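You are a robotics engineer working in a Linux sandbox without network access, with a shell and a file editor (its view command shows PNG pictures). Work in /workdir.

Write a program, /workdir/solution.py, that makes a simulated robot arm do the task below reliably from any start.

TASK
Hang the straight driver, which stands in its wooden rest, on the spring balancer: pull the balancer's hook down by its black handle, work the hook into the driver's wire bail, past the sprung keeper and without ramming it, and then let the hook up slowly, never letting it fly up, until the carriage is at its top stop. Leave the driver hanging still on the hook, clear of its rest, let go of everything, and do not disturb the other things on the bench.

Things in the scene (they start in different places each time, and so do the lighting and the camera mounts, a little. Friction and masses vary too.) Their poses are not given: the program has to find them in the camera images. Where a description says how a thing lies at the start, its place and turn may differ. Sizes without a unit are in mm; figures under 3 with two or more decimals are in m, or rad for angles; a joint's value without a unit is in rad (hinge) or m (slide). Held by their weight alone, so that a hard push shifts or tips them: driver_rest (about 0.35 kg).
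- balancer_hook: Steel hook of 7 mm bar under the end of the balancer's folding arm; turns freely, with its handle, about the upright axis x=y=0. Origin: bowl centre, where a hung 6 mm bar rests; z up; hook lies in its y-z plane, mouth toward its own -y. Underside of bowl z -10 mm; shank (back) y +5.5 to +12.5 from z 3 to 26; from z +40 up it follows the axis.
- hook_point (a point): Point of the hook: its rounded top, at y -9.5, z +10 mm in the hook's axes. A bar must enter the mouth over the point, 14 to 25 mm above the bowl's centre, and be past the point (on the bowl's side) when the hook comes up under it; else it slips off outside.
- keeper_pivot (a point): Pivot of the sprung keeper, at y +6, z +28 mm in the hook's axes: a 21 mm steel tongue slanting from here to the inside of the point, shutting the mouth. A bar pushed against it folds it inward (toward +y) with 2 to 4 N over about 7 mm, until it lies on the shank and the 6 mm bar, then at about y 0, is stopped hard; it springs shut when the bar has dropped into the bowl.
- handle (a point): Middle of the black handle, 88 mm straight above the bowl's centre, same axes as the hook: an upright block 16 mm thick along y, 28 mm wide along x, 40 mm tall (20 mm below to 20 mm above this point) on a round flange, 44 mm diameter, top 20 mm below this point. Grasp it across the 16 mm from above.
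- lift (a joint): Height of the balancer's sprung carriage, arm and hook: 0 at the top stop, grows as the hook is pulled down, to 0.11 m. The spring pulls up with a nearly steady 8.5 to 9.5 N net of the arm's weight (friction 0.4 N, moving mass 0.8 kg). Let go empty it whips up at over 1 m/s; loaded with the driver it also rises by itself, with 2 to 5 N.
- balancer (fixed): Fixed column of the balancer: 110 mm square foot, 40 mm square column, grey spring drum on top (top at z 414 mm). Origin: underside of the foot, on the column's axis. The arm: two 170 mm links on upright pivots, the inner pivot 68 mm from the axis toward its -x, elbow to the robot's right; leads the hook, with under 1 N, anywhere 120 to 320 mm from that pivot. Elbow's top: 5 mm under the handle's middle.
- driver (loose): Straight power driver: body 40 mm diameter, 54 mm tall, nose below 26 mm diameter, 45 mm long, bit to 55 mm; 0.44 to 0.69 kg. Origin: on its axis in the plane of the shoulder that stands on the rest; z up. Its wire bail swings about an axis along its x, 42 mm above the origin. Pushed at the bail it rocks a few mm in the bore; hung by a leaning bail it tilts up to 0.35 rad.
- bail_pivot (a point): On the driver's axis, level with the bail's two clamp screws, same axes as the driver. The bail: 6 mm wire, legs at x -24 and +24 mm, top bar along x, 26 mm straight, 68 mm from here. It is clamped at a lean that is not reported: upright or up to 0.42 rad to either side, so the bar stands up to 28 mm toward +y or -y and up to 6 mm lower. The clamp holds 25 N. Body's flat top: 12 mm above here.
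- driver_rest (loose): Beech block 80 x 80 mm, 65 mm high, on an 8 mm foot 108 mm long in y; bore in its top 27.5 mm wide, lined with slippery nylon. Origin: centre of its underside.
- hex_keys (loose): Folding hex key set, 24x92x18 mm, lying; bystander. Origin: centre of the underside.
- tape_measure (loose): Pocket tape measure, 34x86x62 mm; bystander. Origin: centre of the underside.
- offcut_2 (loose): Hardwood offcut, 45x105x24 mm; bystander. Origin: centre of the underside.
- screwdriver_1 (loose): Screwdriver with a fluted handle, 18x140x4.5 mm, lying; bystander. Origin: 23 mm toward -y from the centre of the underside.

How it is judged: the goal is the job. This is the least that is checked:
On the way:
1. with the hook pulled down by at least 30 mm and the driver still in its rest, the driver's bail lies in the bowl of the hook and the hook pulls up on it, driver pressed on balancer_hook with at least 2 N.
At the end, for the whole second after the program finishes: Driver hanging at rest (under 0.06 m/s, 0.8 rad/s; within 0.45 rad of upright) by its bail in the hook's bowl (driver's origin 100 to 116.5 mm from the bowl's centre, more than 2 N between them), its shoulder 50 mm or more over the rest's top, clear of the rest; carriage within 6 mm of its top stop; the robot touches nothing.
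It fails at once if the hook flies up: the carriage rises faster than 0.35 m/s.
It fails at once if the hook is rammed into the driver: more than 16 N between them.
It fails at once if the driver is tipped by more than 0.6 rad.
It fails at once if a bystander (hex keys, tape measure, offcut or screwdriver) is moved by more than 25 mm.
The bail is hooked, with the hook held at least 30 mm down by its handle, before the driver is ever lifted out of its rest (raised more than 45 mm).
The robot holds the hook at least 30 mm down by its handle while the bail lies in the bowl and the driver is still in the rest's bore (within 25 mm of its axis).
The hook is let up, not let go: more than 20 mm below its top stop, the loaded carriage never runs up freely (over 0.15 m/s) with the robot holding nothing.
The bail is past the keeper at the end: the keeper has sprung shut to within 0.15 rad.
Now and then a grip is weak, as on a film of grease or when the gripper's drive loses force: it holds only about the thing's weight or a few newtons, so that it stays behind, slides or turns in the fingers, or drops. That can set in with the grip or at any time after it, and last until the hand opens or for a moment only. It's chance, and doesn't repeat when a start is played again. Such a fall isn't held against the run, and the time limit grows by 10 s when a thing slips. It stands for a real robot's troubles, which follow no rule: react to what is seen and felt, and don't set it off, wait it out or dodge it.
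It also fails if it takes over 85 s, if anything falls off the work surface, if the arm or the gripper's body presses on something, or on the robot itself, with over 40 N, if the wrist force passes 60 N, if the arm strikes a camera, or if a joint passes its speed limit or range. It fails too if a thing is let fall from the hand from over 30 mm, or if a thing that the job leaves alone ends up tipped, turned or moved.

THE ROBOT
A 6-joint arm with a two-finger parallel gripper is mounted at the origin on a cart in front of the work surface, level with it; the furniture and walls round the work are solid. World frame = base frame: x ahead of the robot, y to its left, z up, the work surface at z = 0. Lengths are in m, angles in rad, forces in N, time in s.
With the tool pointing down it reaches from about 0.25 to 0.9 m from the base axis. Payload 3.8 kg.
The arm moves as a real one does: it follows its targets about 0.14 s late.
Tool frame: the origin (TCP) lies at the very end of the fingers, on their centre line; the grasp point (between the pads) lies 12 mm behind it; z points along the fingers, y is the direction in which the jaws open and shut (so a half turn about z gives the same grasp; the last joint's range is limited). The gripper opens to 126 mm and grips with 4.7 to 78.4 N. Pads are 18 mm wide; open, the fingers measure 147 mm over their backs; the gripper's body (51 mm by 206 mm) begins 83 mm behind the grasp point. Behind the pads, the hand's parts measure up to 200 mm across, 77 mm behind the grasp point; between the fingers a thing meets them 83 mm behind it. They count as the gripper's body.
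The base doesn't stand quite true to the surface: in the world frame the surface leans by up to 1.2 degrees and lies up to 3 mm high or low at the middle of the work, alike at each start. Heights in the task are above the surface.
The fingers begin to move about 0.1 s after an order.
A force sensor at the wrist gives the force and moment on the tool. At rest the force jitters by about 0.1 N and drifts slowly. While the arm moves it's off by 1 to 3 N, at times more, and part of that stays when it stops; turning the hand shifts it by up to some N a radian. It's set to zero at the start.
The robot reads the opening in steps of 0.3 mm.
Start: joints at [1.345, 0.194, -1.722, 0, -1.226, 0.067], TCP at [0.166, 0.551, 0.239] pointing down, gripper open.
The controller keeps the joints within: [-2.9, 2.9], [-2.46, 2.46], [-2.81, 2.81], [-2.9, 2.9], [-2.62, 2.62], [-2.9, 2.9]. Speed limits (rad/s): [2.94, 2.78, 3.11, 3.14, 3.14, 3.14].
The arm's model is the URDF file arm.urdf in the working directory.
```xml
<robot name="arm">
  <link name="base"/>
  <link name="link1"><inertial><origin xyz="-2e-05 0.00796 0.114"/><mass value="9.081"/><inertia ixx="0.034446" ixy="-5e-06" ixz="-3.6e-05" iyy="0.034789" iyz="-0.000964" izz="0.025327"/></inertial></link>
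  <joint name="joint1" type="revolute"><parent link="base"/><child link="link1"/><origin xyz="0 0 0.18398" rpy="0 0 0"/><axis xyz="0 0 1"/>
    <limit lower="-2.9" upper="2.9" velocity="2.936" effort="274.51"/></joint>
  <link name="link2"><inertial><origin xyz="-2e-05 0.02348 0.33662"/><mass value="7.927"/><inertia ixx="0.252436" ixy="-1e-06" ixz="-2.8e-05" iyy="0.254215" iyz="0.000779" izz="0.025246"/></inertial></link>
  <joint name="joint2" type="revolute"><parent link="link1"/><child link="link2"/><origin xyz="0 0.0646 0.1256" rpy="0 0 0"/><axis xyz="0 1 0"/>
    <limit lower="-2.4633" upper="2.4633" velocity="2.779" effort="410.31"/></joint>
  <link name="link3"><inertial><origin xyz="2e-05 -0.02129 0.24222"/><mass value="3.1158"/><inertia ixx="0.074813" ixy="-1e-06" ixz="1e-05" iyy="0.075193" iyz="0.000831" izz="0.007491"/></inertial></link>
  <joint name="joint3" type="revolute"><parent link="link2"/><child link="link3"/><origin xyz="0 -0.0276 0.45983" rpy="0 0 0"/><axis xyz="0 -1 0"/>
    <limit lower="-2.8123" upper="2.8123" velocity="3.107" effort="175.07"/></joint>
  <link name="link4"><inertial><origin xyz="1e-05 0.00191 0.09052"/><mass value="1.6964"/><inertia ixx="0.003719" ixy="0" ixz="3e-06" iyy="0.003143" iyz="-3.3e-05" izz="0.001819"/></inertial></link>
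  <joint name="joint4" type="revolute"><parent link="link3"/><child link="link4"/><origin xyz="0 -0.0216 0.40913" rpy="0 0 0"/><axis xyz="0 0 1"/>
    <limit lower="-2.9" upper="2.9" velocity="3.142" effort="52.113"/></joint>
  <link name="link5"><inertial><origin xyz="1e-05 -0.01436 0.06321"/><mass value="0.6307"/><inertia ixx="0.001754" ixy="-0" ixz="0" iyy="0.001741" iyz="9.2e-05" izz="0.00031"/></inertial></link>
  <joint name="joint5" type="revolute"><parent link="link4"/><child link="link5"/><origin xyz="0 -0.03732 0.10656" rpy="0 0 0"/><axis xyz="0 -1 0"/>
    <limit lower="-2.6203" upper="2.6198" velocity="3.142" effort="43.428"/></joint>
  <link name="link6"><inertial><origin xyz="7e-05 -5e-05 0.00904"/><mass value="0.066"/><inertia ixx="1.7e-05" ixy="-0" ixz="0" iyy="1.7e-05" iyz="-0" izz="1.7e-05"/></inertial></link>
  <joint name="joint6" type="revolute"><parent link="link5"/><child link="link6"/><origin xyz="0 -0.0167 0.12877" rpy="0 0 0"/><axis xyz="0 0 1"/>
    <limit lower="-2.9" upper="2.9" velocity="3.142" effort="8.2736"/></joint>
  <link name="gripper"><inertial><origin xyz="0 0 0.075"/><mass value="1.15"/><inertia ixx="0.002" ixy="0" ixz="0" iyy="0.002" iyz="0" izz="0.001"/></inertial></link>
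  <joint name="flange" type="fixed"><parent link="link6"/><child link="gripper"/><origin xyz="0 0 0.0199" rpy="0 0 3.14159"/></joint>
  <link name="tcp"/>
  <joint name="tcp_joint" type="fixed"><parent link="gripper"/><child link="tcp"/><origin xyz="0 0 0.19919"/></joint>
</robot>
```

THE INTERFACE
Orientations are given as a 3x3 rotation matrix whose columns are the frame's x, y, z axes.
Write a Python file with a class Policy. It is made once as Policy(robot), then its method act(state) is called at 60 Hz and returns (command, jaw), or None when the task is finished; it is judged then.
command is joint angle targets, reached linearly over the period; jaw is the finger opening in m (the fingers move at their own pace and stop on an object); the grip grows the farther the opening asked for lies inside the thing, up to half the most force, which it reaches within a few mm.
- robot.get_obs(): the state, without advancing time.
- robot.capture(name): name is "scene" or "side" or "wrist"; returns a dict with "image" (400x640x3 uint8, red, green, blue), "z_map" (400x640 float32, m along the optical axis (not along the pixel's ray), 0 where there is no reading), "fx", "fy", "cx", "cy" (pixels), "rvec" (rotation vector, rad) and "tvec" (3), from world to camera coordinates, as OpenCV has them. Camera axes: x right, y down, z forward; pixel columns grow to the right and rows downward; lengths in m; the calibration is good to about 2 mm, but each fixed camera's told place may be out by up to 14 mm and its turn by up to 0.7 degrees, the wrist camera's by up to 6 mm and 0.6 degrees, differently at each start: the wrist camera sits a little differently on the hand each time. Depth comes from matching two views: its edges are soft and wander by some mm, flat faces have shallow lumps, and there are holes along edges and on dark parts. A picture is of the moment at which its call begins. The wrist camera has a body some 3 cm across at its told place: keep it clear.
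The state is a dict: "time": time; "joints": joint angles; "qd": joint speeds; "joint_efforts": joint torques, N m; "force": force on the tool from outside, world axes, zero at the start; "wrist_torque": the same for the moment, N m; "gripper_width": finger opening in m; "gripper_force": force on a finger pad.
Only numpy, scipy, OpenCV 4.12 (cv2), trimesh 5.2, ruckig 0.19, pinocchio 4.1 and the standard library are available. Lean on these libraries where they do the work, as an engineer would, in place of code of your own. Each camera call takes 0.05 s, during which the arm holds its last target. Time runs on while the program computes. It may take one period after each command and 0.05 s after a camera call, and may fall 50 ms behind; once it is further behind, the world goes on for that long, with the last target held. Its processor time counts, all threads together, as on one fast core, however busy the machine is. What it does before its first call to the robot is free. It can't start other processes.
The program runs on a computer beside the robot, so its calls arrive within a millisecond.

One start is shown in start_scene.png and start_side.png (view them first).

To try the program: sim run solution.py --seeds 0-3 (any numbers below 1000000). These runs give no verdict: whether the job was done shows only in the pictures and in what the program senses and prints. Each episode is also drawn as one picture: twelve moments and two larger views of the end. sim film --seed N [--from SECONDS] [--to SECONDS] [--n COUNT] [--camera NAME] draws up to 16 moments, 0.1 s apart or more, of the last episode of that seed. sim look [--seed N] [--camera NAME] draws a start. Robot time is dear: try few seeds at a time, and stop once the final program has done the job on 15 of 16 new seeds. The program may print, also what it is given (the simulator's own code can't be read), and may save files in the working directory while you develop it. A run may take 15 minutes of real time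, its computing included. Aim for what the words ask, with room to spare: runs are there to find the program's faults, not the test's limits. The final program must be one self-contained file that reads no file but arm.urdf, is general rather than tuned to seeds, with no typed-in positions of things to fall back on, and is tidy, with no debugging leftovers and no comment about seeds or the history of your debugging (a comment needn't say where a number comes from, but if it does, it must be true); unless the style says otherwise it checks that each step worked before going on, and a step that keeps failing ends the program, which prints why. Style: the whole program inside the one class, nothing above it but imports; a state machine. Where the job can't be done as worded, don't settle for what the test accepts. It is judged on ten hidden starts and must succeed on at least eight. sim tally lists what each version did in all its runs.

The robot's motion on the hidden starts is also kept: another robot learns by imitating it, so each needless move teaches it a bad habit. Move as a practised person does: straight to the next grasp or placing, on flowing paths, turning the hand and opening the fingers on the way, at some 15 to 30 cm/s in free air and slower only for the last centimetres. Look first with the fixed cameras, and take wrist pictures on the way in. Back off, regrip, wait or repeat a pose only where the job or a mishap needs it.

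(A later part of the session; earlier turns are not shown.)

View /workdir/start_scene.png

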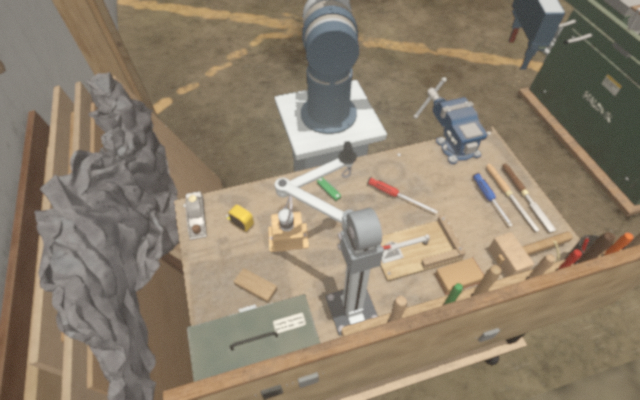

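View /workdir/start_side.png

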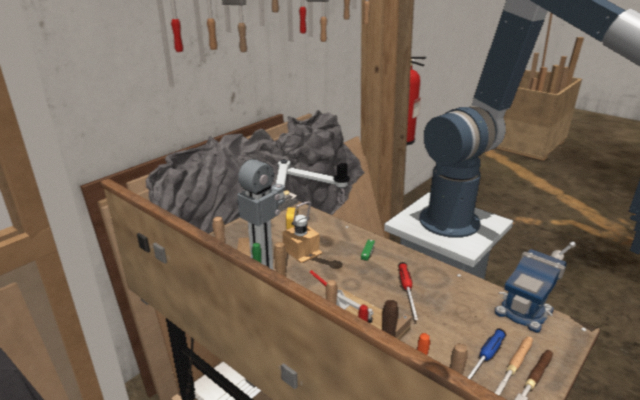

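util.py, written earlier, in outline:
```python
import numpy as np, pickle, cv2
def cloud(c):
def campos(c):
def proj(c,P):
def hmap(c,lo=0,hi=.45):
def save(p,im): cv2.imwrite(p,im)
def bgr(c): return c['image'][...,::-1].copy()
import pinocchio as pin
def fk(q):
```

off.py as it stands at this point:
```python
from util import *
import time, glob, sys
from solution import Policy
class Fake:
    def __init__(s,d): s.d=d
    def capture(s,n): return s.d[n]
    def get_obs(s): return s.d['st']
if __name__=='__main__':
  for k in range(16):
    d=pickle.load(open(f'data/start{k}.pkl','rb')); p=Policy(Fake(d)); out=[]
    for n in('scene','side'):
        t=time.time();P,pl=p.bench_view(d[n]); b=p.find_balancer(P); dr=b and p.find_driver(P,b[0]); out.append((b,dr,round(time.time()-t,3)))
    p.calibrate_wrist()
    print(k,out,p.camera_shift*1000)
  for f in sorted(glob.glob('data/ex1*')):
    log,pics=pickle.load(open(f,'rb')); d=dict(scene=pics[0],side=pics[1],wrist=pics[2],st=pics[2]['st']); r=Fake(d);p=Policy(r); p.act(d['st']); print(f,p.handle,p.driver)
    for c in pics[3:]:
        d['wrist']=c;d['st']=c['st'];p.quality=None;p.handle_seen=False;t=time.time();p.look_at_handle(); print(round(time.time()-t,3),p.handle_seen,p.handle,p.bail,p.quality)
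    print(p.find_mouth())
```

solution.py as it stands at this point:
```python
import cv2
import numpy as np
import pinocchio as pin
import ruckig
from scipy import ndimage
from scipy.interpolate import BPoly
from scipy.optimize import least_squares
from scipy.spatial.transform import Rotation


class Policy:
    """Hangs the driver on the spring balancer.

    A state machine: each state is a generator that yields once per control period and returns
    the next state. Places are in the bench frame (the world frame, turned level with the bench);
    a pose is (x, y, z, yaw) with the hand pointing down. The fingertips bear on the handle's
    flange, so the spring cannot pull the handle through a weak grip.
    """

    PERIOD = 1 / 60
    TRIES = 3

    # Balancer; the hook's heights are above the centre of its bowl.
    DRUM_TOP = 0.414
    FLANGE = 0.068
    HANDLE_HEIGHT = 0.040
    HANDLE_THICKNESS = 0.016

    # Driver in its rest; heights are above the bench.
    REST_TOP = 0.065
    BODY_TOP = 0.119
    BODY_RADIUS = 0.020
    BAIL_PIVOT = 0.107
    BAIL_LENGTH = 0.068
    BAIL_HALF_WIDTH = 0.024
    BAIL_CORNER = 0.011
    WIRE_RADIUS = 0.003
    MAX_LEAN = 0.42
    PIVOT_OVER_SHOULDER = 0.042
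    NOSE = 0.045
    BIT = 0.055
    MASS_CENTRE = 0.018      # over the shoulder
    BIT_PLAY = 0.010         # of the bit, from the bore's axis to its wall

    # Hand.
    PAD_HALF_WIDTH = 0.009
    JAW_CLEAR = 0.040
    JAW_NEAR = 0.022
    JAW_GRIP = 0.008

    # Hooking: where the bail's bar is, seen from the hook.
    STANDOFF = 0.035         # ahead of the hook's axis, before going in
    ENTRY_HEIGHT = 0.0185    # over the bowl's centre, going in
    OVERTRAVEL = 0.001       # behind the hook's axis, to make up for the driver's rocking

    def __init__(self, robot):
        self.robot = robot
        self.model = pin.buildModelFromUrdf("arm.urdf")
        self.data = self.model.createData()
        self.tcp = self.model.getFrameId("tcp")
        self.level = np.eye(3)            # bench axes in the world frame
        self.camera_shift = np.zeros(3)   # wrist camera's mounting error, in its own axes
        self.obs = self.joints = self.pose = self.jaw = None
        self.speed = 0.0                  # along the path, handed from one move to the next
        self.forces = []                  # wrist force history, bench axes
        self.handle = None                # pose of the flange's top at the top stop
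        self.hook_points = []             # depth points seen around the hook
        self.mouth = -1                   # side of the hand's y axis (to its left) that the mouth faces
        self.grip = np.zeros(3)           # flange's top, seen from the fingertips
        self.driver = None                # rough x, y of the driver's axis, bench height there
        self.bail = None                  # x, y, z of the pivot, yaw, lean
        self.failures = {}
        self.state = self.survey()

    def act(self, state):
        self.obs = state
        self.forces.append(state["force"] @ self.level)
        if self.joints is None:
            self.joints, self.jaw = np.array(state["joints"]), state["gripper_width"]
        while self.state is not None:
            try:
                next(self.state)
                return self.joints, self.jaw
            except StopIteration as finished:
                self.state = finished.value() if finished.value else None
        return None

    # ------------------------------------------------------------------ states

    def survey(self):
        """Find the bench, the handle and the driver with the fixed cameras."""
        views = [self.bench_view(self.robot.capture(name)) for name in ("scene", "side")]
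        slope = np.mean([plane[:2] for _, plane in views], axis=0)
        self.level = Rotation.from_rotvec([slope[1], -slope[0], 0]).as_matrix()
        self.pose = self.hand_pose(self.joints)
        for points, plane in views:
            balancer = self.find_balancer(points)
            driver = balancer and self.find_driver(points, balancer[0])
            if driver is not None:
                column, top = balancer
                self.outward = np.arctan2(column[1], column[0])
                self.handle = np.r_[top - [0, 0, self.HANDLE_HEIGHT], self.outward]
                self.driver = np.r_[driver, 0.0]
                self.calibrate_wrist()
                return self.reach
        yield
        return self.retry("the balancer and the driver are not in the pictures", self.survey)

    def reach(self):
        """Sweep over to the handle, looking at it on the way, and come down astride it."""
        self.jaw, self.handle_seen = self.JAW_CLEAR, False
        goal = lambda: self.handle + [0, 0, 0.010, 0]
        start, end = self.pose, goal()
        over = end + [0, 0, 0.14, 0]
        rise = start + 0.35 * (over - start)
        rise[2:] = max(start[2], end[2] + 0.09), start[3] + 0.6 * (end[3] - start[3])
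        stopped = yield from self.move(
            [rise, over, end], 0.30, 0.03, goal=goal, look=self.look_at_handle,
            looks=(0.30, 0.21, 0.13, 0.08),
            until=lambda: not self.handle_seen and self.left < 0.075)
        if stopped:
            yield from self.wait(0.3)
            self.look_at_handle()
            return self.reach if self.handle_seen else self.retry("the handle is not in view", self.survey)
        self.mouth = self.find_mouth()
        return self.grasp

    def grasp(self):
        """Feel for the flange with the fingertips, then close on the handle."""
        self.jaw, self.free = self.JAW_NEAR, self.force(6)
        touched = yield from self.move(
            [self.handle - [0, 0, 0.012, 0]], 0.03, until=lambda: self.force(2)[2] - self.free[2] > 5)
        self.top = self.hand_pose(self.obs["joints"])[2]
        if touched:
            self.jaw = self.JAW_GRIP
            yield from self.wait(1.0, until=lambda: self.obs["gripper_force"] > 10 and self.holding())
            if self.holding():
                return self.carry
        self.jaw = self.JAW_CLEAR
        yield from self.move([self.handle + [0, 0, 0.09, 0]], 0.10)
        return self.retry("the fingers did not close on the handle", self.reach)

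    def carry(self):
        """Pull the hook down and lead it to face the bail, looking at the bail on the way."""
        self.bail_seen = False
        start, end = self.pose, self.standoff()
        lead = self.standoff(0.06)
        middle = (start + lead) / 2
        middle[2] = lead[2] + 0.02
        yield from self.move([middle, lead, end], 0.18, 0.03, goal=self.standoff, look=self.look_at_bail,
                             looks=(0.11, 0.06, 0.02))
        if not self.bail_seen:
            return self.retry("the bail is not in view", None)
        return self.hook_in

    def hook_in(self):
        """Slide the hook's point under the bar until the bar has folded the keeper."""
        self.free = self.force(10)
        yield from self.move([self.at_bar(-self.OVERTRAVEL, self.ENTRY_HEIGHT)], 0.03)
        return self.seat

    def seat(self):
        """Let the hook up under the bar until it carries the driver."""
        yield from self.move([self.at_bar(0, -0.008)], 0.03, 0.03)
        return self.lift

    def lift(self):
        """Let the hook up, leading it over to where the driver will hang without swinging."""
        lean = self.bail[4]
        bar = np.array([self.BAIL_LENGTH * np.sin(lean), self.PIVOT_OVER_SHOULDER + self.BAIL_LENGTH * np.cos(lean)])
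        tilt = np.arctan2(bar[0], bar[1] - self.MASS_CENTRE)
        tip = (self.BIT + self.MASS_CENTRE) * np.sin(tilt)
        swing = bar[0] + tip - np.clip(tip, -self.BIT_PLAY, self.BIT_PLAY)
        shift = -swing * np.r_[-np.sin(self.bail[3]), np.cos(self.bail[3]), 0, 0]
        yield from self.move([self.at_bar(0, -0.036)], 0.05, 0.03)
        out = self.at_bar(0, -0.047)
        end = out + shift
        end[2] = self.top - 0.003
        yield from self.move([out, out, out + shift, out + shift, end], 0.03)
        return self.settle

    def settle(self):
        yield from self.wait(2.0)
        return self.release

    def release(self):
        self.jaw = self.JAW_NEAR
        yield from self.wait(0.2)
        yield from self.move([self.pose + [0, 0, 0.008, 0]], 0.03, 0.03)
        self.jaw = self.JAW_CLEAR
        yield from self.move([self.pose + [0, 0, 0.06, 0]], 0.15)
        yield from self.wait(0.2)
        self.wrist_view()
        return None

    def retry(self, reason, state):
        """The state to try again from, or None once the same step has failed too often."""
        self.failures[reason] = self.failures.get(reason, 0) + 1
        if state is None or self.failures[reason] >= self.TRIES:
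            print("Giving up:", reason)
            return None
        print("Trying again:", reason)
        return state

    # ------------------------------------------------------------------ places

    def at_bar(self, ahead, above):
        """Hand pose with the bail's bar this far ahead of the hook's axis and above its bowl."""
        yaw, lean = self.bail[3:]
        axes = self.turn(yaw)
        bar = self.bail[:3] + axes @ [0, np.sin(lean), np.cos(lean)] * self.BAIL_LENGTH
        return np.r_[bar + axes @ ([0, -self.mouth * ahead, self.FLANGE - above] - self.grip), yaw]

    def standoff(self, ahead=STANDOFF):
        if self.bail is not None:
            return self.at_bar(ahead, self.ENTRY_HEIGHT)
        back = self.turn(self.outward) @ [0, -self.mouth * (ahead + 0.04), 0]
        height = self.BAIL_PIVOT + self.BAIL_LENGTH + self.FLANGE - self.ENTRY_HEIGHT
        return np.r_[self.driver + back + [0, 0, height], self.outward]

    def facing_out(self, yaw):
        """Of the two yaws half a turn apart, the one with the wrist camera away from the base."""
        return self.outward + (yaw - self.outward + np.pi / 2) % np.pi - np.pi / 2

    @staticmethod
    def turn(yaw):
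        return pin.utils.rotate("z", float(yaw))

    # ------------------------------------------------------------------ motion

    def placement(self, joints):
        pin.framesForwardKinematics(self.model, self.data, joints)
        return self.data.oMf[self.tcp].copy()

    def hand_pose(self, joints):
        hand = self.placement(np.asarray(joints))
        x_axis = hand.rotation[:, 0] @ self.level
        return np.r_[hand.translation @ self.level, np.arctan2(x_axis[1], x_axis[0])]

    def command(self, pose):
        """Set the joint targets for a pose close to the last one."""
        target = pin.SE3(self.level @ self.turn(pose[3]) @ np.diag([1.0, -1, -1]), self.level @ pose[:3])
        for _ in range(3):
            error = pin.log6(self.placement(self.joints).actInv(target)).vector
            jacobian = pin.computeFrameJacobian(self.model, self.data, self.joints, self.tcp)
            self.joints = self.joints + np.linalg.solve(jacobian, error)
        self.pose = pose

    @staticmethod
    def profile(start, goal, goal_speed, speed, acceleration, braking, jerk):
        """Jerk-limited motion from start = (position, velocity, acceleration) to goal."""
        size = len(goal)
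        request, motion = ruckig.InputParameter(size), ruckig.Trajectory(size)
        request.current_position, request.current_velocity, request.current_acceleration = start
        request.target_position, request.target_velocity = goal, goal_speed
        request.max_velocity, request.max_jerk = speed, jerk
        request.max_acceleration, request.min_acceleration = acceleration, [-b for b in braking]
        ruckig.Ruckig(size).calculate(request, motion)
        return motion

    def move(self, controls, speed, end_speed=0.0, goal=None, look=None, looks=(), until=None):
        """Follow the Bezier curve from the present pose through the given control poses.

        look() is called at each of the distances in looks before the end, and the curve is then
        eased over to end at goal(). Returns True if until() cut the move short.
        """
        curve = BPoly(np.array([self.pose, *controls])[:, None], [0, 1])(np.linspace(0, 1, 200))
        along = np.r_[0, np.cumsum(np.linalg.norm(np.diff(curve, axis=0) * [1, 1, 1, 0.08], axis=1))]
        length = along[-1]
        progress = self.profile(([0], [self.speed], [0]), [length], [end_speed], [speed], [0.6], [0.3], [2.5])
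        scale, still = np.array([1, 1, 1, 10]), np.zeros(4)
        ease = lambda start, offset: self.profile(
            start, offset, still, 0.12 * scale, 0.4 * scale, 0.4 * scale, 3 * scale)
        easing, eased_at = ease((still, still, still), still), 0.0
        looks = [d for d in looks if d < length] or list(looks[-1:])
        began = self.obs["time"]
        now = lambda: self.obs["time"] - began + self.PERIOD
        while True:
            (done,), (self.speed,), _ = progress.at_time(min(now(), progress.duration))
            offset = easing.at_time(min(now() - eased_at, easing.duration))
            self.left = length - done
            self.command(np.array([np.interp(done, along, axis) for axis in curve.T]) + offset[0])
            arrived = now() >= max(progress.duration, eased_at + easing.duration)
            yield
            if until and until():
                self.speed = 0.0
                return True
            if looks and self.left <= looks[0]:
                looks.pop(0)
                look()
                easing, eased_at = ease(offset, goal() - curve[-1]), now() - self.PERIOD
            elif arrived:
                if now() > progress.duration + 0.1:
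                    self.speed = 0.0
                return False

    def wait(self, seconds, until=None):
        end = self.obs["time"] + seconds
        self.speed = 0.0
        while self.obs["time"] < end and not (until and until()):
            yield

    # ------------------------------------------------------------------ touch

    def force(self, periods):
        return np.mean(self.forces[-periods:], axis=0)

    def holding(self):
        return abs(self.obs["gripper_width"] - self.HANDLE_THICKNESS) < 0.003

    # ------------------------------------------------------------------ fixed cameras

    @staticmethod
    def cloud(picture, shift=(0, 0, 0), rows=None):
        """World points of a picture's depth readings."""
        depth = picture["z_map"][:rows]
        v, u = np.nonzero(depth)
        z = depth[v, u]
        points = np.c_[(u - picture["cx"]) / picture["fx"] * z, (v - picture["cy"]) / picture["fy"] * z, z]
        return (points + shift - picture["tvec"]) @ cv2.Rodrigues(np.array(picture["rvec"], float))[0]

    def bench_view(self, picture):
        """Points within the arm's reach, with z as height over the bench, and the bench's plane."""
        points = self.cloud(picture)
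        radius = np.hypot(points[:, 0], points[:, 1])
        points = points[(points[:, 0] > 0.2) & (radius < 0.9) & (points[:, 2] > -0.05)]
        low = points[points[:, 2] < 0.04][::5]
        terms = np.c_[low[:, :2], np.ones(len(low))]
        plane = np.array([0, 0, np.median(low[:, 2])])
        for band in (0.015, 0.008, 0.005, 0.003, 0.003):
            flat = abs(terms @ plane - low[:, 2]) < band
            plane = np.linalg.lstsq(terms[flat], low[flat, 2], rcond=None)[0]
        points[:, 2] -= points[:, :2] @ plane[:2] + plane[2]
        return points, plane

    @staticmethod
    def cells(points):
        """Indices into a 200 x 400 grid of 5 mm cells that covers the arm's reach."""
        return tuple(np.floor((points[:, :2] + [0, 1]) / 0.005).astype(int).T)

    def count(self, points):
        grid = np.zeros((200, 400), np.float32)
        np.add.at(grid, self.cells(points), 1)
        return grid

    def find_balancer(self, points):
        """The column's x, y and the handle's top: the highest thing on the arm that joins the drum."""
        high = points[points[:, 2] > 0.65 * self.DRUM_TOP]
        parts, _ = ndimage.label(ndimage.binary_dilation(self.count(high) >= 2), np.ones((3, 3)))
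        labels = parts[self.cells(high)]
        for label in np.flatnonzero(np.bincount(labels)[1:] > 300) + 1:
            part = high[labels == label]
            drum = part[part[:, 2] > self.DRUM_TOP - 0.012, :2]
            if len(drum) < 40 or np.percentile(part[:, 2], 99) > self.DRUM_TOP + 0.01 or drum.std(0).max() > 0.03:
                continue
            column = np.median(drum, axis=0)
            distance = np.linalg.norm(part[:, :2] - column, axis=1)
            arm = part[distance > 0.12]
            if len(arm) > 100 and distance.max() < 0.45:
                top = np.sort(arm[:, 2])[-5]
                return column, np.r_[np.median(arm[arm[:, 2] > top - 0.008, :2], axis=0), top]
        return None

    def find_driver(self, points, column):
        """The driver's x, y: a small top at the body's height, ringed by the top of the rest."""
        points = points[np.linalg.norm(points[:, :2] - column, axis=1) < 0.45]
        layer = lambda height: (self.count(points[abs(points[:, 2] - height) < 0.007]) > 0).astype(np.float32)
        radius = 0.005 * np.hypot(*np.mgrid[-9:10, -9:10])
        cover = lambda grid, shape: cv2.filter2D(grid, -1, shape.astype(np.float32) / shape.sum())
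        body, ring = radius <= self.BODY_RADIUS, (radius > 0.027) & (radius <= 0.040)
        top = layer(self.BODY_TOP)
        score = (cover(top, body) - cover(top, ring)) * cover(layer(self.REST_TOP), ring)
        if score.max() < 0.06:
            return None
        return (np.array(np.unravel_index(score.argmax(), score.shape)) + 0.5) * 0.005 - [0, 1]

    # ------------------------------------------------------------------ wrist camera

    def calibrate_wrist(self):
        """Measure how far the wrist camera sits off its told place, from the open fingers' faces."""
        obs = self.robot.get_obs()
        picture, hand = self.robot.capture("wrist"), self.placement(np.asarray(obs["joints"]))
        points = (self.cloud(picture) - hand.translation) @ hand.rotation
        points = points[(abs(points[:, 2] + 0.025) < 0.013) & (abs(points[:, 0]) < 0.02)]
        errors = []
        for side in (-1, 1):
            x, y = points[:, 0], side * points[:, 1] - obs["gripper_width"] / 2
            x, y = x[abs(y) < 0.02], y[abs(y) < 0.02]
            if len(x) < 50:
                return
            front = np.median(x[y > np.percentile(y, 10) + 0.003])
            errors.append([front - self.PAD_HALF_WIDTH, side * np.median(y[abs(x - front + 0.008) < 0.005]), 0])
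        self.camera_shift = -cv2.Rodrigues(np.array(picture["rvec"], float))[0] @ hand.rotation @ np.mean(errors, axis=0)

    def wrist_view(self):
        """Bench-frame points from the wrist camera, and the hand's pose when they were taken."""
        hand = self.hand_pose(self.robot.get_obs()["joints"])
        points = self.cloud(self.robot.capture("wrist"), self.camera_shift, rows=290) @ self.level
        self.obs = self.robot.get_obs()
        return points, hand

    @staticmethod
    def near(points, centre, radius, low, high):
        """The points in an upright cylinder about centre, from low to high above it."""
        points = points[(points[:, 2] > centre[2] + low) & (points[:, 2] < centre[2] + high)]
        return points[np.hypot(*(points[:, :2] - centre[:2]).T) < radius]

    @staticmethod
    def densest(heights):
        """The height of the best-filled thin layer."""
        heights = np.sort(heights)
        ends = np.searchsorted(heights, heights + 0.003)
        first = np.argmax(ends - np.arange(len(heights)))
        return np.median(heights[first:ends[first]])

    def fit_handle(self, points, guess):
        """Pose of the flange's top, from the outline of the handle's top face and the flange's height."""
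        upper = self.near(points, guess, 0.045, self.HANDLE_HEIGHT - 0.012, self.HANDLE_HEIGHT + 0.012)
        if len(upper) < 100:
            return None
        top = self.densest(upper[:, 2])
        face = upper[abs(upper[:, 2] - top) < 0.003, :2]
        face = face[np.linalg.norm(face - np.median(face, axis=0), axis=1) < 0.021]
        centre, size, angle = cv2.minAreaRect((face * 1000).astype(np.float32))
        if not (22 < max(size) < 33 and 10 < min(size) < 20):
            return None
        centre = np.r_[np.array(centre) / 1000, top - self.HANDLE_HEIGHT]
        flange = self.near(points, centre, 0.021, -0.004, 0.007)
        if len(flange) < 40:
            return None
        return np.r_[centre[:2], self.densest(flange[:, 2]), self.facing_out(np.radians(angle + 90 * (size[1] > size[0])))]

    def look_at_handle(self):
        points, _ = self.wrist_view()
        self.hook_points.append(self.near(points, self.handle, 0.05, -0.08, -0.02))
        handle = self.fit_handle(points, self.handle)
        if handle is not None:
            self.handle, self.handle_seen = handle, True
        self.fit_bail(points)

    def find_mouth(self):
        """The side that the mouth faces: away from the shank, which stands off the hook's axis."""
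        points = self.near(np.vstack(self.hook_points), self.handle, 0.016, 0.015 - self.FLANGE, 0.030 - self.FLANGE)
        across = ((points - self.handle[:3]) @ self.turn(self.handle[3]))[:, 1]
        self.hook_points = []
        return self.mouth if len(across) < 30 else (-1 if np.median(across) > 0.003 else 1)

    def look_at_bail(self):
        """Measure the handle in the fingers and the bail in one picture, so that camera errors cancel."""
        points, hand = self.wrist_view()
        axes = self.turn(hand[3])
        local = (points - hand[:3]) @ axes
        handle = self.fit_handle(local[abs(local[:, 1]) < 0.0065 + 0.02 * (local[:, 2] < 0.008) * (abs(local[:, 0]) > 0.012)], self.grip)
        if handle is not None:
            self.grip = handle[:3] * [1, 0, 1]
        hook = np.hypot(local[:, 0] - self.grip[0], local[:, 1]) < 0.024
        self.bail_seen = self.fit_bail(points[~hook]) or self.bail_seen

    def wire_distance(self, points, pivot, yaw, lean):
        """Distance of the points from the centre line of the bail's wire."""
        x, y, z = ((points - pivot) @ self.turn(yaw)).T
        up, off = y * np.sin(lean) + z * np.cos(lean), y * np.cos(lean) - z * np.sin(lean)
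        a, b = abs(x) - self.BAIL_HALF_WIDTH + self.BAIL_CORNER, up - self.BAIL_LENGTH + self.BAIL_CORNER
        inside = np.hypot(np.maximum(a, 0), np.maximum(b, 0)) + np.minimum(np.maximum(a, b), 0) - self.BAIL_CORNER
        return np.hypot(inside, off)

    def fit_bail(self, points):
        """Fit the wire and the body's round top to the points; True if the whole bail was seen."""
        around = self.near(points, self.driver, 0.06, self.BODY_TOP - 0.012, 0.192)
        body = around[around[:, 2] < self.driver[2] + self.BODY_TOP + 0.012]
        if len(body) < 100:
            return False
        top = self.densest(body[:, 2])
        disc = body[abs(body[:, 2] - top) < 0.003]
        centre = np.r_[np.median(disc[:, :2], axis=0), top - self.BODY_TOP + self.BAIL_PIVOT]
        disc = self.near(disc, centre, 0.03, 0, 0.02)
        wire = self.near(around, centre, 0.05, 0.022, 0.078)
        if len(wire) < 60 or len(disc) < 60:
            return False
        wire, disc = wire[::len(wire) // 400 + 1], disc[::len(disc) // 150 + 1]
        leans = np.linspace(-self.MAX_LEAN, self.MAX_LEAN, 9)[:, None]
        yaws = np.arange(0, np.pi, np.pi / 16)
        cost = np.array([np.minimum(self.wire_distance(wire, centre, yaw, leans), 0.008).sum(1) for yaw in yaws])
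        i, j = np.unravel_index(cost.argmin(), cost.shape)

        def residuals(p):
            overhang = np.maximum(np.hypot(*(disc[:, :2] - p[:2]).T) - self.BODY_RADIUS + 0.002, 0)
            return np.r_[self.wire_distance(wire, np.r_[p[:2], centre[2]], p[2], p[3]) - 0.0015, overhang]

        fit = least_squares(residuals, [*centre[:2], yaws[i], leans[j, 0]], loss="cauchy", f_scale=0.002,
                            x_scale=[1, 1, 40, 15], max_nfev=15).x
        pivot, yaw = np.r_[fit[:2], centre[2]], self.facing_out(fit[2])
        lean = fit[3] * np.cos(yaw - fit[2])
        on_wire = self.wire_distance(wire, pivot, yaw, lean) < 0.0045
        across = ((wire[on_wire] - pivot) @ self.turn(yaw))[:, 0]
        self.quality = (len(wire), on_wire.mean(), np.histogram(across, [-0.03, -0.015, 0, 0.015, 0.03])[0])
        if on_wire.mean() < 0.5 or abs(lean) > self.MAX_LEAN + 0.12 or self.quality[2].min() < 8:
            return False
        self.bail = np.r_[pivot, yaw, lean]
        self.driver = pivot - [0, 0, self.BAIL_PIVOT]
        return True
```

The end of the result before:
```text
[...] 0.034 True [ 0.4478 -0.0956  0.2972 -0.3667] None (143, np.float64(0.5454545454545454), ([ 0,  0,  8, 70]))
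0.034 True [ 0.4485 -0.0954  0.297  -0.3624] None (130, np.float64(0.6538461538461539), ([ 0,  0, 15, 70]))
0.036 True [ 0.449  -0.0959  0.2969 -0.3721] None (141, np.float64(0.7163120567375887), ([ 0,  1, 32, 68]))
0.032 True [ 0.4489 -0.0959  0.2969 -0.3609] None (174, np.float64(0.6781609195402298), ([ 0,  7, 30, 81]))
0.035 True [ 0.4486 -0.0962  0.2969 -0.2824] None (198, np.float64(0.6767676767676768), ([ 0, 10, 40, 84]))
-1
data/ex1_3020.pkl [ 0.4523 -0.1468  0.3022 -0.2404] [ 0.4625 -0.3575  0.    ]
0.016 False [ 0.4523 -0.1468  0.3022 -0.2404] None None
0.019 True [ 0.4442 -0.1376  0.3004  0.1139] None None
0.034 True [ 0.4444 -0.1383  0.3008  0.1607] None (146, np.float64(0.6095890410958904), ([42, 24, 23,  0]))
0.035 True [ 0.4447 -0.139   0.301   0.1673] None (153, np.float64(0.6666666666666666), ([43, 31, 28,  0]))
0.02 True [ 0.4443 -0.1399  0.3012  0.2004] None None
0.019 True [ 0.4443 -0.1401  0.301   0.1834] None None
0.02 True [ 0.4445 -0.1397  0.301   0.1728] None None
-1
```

```bash
cd /workdir; python - <<'E'
from util import *
from solution import *
for k,n in((1,'scene'),(4,'scene'),(12,'scene'),(6,'side'),(8,'side'),(14,'side')):
    d=pickle.load(open(f'data/start{k}.pkl','rb')); p=Policy(None)
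    P,pl=p.bench_view(d[n]); high=P[P[:,2]>.27]
    parts,_=ndimage.label(ndimage.binary_dilation(p.count(high)>=2),np.ones((3,3)));L=parts[p.cells(high)]
    print(k,n)
    for l in np.flatnonzero(np.bincount(L)[1:]>100)+1:
        q=high[L==l];print('  ',len(q),q.min(0),q.max(0),(q[:,2]>.402).sum())
E
```

```text
1 scene
   1188 [0.2001 0.5    0.2706] [0.2698 0.5653 0.4452] 566
   1254 [ 0.4167 -0.2689  0.2703] [ 0.6248 -0.0675  0.3423] 0
   1964 [ 0.6456 -0.2099  0.2714] [ 0.7299 -0.134   0.417 ] 538
   5772 [ 0.8123 -0.2941  0.27  ] [0.8761 0.3676 0.3575] 0
4 scene
   1105 [0.2002 0.4862 0.2706] [0.2623 0.5606 0.4453] 518
   1355 [ 0.4717 -0.193   0.2708] [0.6759 0.0139 0.3447] 0
   2092 [ 0.6848 -0.1325  0.2713] [ 0.7654 -0.0591  0.4162] 548
   5860 [ 0.8007 -0.2949  0.27  ] [0.8719 0.3632 0.3563] 0
12 scene
   1156 [0.2    0.4824 0.2708] [0.2598 0.5515 0.446 ] 584
   1170 [ 0.3841 -0.2421  0.27  ] [ 0.5943 -0.0378  0.343 ] 0
   1923 [ 0.6081 -0.2168  0.2704] [ 0.7053 -0.1482  0.4178] 542
   5966 [ 0.808  -0.3172  0.27  ] [0.8704 0.3504 0.3582] 0
6 side
   269 [0.22   0.4965 0.2704] [0.265  0.5339 0.3904] 0
   219 [ 0.2769 -0.8298  0.5056] [ 0.325  -0.7677  0.6106] 219
   124 [ 0.4324 -0.7877  0.5323] [ 0.4609 -0.7691  0.6255] 124
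   441 [ 0.431  -0.3188  0.2708] [ 0.5771 -0.1637  0.3431] 0
   2248 [ 0.6249 -0.2207  0.2702] [ 0.7682 -0.1385  0.4127] 190
   4633 [ 0.8113 -0.2333  0.27  ] [0.8862 0.3026 0.3525] 0
8 side
   460 [0.2112 0.4884 0.2702] [0.2624 0.5292 0.4218] 28
   177 [ 0.2758 -0.8257  0.5153] [ 0.3    -0.7783  0.6256] 177
   323 [ 0.3605 -0.2804  0.2721] [ 0.4574 -0.1503  0.3431] 0
   147 [ 0.4039 -0.8034  0.5294] [ 0.4367 -0.7744  0.6431] 147
   1817 [ 0.5312 -0.2046  0.2704] [ 0.6678 -0.1332  0.4158] 203
   5250 [ 0.7983 -0.2787  0.27  ] [0.8761 0.2962 0.3565] 0
14 side
   405 [0.2103 0.4816 0.2702] [0.2731 0.5256 0.4022] 1
   201 [ 0.2965 -0.8262  0.5089] [ 0.3267 -0.777   0.6369] 201
   341 [ 0.43   -0.2705  0.2729] [ 0.5374 -0.1274  0.3391] 0
   2008 [ 0.6157 -0.1946  0.2702] [ 0.7391 -0.1079  0.4131] 184
   3739 [ 0.8109 -0.2196  0.27  ] [0.8918 0.2511 0.3542] 0
   366 [0.8201 0.2554 0.2703] [0.8556 0.2904 0.3527] 0
```

```bash
cd /workdir; python - <<'E'
s=open('solution.py').read()
a=s.index('    def find_balancer'); b=s.index('    def find_driver')
s=s[:a]+'''    def find_balancer(self, points):
        """The column's x, y, by its drum, and the handle's top: the highest thing on the arm before it."""
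        high = points[points[:, 2] > 0.65 * self.DRUM_TOP]
        grid, _ = ndimage.label(ndimage.binary_dilation(self.count(high) >= 2), np.ones((3, 3)))
        labels = grid[self.cells(high)]
        parts = [high[labels == label] for label in np.flatnonzero(np.bincount(labels)[1:] > 100) + 1]
        for part in parts:
            drum = part[part[:, 2] > self.DRUM_TOP - 0.012]
            if len(drum) < 60 or np.percentile(drum[:, 2], 95) > self.DRUM_TOP + 0.01 or drum.std(0).max() > 0.03:
                continue
            column = np.median(drum[:, :2], axis=0)
            distance = lambda p: np.linalg.norm(p[:, :2] - column, axis=1)
            arm = np.vstack([p for p in parts if p is part or distance(p).max() < 0.42])
            arm = arm[(distance(arm) > 0.12) & (arm[:, :2] @ column < column @ column)]
            if len(arm) > 100:
                top = np.sort(arm[:, 2])[-5]
                return column, np.r_[np.median(arm[arm[:, 2] > top - 0.008, :2], axis=0), top]
        return None

'''+s[b:]
open('solution.py','w').write(s)
E
python off.py | sed 's/array//g' | head -16
cat > devtail.py <<'E'


import pickle, time
Base = Policy
class Spy:
    def __init__(s, r): s.r=r; s.pics=[]
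    def get_obs(s): return s.r.get_obs()
    def capture(s, n):
        st=s.r.get_obs(); c=s.r.capture(n); c['st']=st; c['name']=n; s.pics.append(c); return c
class Policy(Base):
    def __init__(s, robot):
        s.spy=Spy(robot); super().__init__(s.spy); s.log=[]; s.last=None; np.set_printoptions(precision=4,suppress=True,linewidth=200)
    def act(s, st):
        r=super().act(st)
        name=s.state.__name__ if s.state else 'end'
        if name!=s.last: print(f"{st['time']:.2f} {name} F",s.force(4),'w %.4f'%st['gripper_width']); s.last=name
        s.log.append(dict(st=st,name=name,cmd=None if s.pose is None else s.pose.copy(),pose=s.hand_pose(st['joints']),F=s.forces[-1],bail=s.bail,grip=s.grip))
        if r is None:
            tag=int(abs(s.spy.pics[0]['tvec'][0])*1e5); print('tag',tag)
            pickle.dump((s.log,s.spy.pics,{k:v for k,v in s.__dict__.items() if isinstance(v,(np.ndarray,float,int))}),open(f'data/run_{tag}.pkl','wb'))
        return r
    def look_at_handle(s):
        t=time.process_time(); super().look_at_handle(); print('   handle',s.handle,s.bail,round(time.process_time()-t,3))
    def look_at_bail(s):
        t=time.process_time(); s.quality=None; super().look_at_bail(); print('   bail',s.bail,'grip',s.grip,s.quality,round(time.process_time()-t,3))
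E
cat > dev.sh <<'E'
cat solution.py devtail.py > dev.py; sim run dev.py --seeds $1 | sed 's/array//g; s/np.float64//g'
E
bash dev.sh 1-2
```

```text
0 [((([ 0.7087, -0.1357]), ([ 0.4734, -0.062 ,  0.3431])), ([ 0.4075, -0.2525]), 0.077), ((([ 0.7131, -0.1143]), ([ 0.4777, -0.0434,  0.3415])), ([ 0.4075, -0.2425]), 0.049)] [-1.968   0.9703  0.2613]
1 [((([ 0.6963, -0.1764]), ([ 0.4429, -0.0904,  0.3416])), ([ 0.4575, -0.1875]), 0.053), ((([ 0.7181, -0.1623]), ([ 0.4659, -0.0876,  0.337 ])), ([ 0.4775, -0.1925]), 0.051)] [-2.7415 -3.502  -0.9345]
2 [((([ 0.6977, -0.171 ]), ([ 0.4523, -0.1468,  0.3422])), ([ 0.4625, -0.3575]), 0.056), ((([ 0.6912, -0.1574]), ([ 0.4433, -0.1389,  0.3405])), None, 0.054)] [ 2.27   -1.5299 -0.4113]
3 [((([ 0.693 , -0.1565]), ([ 0.4265, -0.0828,  0.342 ])), ([ 0.5675, -0.2525]), 0.056), ((([ 0.7008, -0.1384]), ([ 0.4321, -0.0721,  0.3391])), None, 0.05)] [-3.4252 -2.5498 -0.6792]
4 [((([ 0.7339, -0.098 ]), ([ 0.5055, -0.0125,  0.342 ])), ([ 0.4325, -0.2875]), 0.056), ((([ 0.7477, -0.0892]), ([ 0.5173, -0.0076,  0.3391])), ([ 0.4375, -0.2825]), 0.052)] [-1.9558  1.7487  0.4696]
5 [((([ 0.7081, -0.1511]), ([ 0.4912, -0.0478,  0.3427])), ([ 0.4275, -0.2525]), 0.067), ((([ 0.7083, -0.1344]), ([ 0.4875, -0.0387,  0.3382])), ([ 0.4275, -0.2425]), 0.057)] [-3.1961  4.5824  1.2289]
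6 [((([ 0.7238, -0.1789]), ([ 0.4486, -0.1804,  0.3429])), ([ 0.5025, -0.3075]), 0.063), ((([ 0.7395, -0.1656]), ([ 0.4612, -0.1773,  0.3392])), ([ 0.5125, -0.3075]), 0.06)] [-4.1763  0.8019  0.2182]
7 [((([ 0.7266, -0.18  ]), ([ 0.4675, -0.153 ,  0.341 ])), ([ 0.4675, -0.2425]), 0.064), ((([ 0.7231, -0.1515]), ([ 0.4607, -0.1281,  0.3393])), ([ 0.4625, -0.2175]), 0.056)] [-3.6437  0.327   0.0907]
8 [((([ 0.6564, -0.1662]), ([ 0.4119, -0.1628,  0.3418])), ([ 0.4325, -0.3625]), 0.062), ((([ 0.6399, -0.1597]), ([ 0.3881, -0.1657,  0.3404])), None, 0.056)] [ 0.2065 -0.8656 -0.2318]
9 [((([ 0.7049, -0.1822]), ([ 0.4509, -0.0916,  0.3415])), ([ 0.4925, -0.2175]), 0.059), ((([ 0.7175, -0.1744]), ([ 0.4552, -0.091 ,  0.3401])), ([ 0.5025, -0.2225]), 0.055)] [-0.322   0.2947  0.0791]
10 [((([ 0.7217, -0.1588]), ([ 0.5105, -0.0677,  0.3436])), ([ 0.5425, -0.1725]), 0.062), ((([ 0.7229, -0.1437]), ([ 0.5081, -0.0625,  0.3427])), ([ 0.5375, -0.1725]), 0.057)] [ 2.0164 -2.8412 -0.7619]
11 [((([ 0.6778, -0.1432]), ([ 0.4655, -0.0476,  0.3415])), ([ 0.4075, -0.2925]), 0.058), ((([ 0.6825, -0.1283]), ([ 0.4623, -0.0414,  0.3367])), ([ 0.4075, -0.2925]), 0.05)] [-1.3431  2.2309  0.598 ]
12 [((([ 0.6737, -0.1826]), ([ 0.4257, -0.0629,  0.3421])), ([ 0.3225, -0.2875]), 0.059), ((([ 0.7026, -0.1662]), ([ 0.4474, -0.056 ,  0.3396])), ([ 0.3475, -0.2825]), 0.05)] [-3.682  -4.087  -1.0902]
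13 [((([ 0.7228, -0.1452]), ([ 0.4702, -0.0419,  0.343 ])), ([ 0.3925, -0.3125]), 0.058), ((([ 0.7267, -0.1344]), ([ 0.471 , -0.0403,  0.3391])), ([ 0.3825, -0.3075]), 0.05)] [-4.9162  0.5571  0.1534]
14 [((([ 0.6906, -0.1402]), ([ 0.437 , -0.132 ,  0.3431])), ([ 0.4525, -0.2075]), 0.06), ((([ 0.7099, -0.1394]), ([ 0.4541, -0.1392,  0.3367])), ([ 0.4625, -0.2225]), 0.051)] [-3.1056 -1.8746 -0.4988]
15 [((([ 0.7082, -0.1673]), ([ 0.5014, -0.0726,  0.34  ])), ([ 0.4475, -0.2525]), 0.059), ((([ 0.7094, -0.1453]), ([ 0.4992, -0.056 ,  0.3396])), ([ 0.4425, -0.2375]), 0.053)] [3.699  0.9507 0.2511]
seed 1: ran (15.4 s)
  peaks (forces smoothed over 0.04 s; joint_speed as a share of its limit): {'wrist_N': 9.98, 'joint_speed': 0.3}
  printed:
    0.00 reach F [0. 0. 0.] w 0.1260
       handle [ 0.4523 -0.1468  0.3022 -0.2404] None 0.043
       handle [ 0.4441 -0.1379  0.3003  0.1315] None 0.058
       handle [ 0.4444 -0.1378  0.3006  0.1302] None 0.054
       handle [ 0.4444 -0.1387  0.3008  0.1337] None 0.057
    3.60 grasp F [-0.9739  0.0271 -1.4384] w 0.0399
    4.35 carry F [-0.1303  1.6433  9.1057] w 0.0171
       bail [ 0.4544 -0.3542  0.1041  0.1796  0.2791] grip [0. 0. 0.] (379, (0.741424802110818), ([90, 80, 82, 29])) 0.064
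       bail [ 0.4546 -0.355   0.1042  0.1642  0.2897] grip [0. 0. 0.] (252, (0.7896825396825397), ([24, 47, 52, 76])) 0.061
       bail [ 0.4549 -0.3553  0.1043  0.1816  0.2834] grip [0. 0. 0.] (269, (0.8252788104089219), ([30, 46, 58, 88])) 0.064
    5.93 hook_in F [-0.7141  0.2213  9.1076] w 0.0158
    7.37 seat F [-1.2954  0.864   9.3038] w 0.0158
    8.37 lift F [-1.2519 -0.494   8.5019] w 0.0158
    10.35 settle F [-0.2451 -0.3087  2.5865] w 0.0158
    12.35 release F [-0.655  -0.073   2.1617] w 0.0158
    14.05 end F [-0.5848  0.1189 -0.3191] w 0.0399
    tag 3020
seed 2: ran (6.47 s)
  peaks (forces smoothed over 0.04 s; joint_speed as a share of its limit): {'wrist_N': 10.15, 'joint_speed': 0.3}
  printed:
    0.00 reach F [0. 0. 0.] w 0.1260
       handle [ 0.4429 -0.0904  0.3016 -0.2482] None 0.057
       handle [ 0.4472 -0.0953  0.2975 -0.3715] None 0.053
       handle [ 0.4477 -0.0956  0.2972 -0.3665] None 0.045
       handle [ 0.4481 -0.0955  0.297  -0.3034] None 0.056
    3.43 grasp F [-0.3624 -0.1942 -0.1594] w 0.0399
    4.13 carry F [-0.2881  1.3013  8.5401] w 0.0158
       bail None grip [0. 0. 0.] (301, (0.7873754152823921), ([  0,   1,  75, 161])) 0.062
       bail None grip [0. 0. 0.] (298, (0.6912751677852349), ([  3,   0,   2, 201])) 0.063
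    Giving up: the bail is not in view
    5.17 end F [-0.7135 -0.2146  8.4046] w 0.0158
    tag 1262
seed 1 drawn, picture: /workdir/pics/film_21_1.png
seed 2 drawn, picture: /workdir/pics/film_21_2.png
2 run
```

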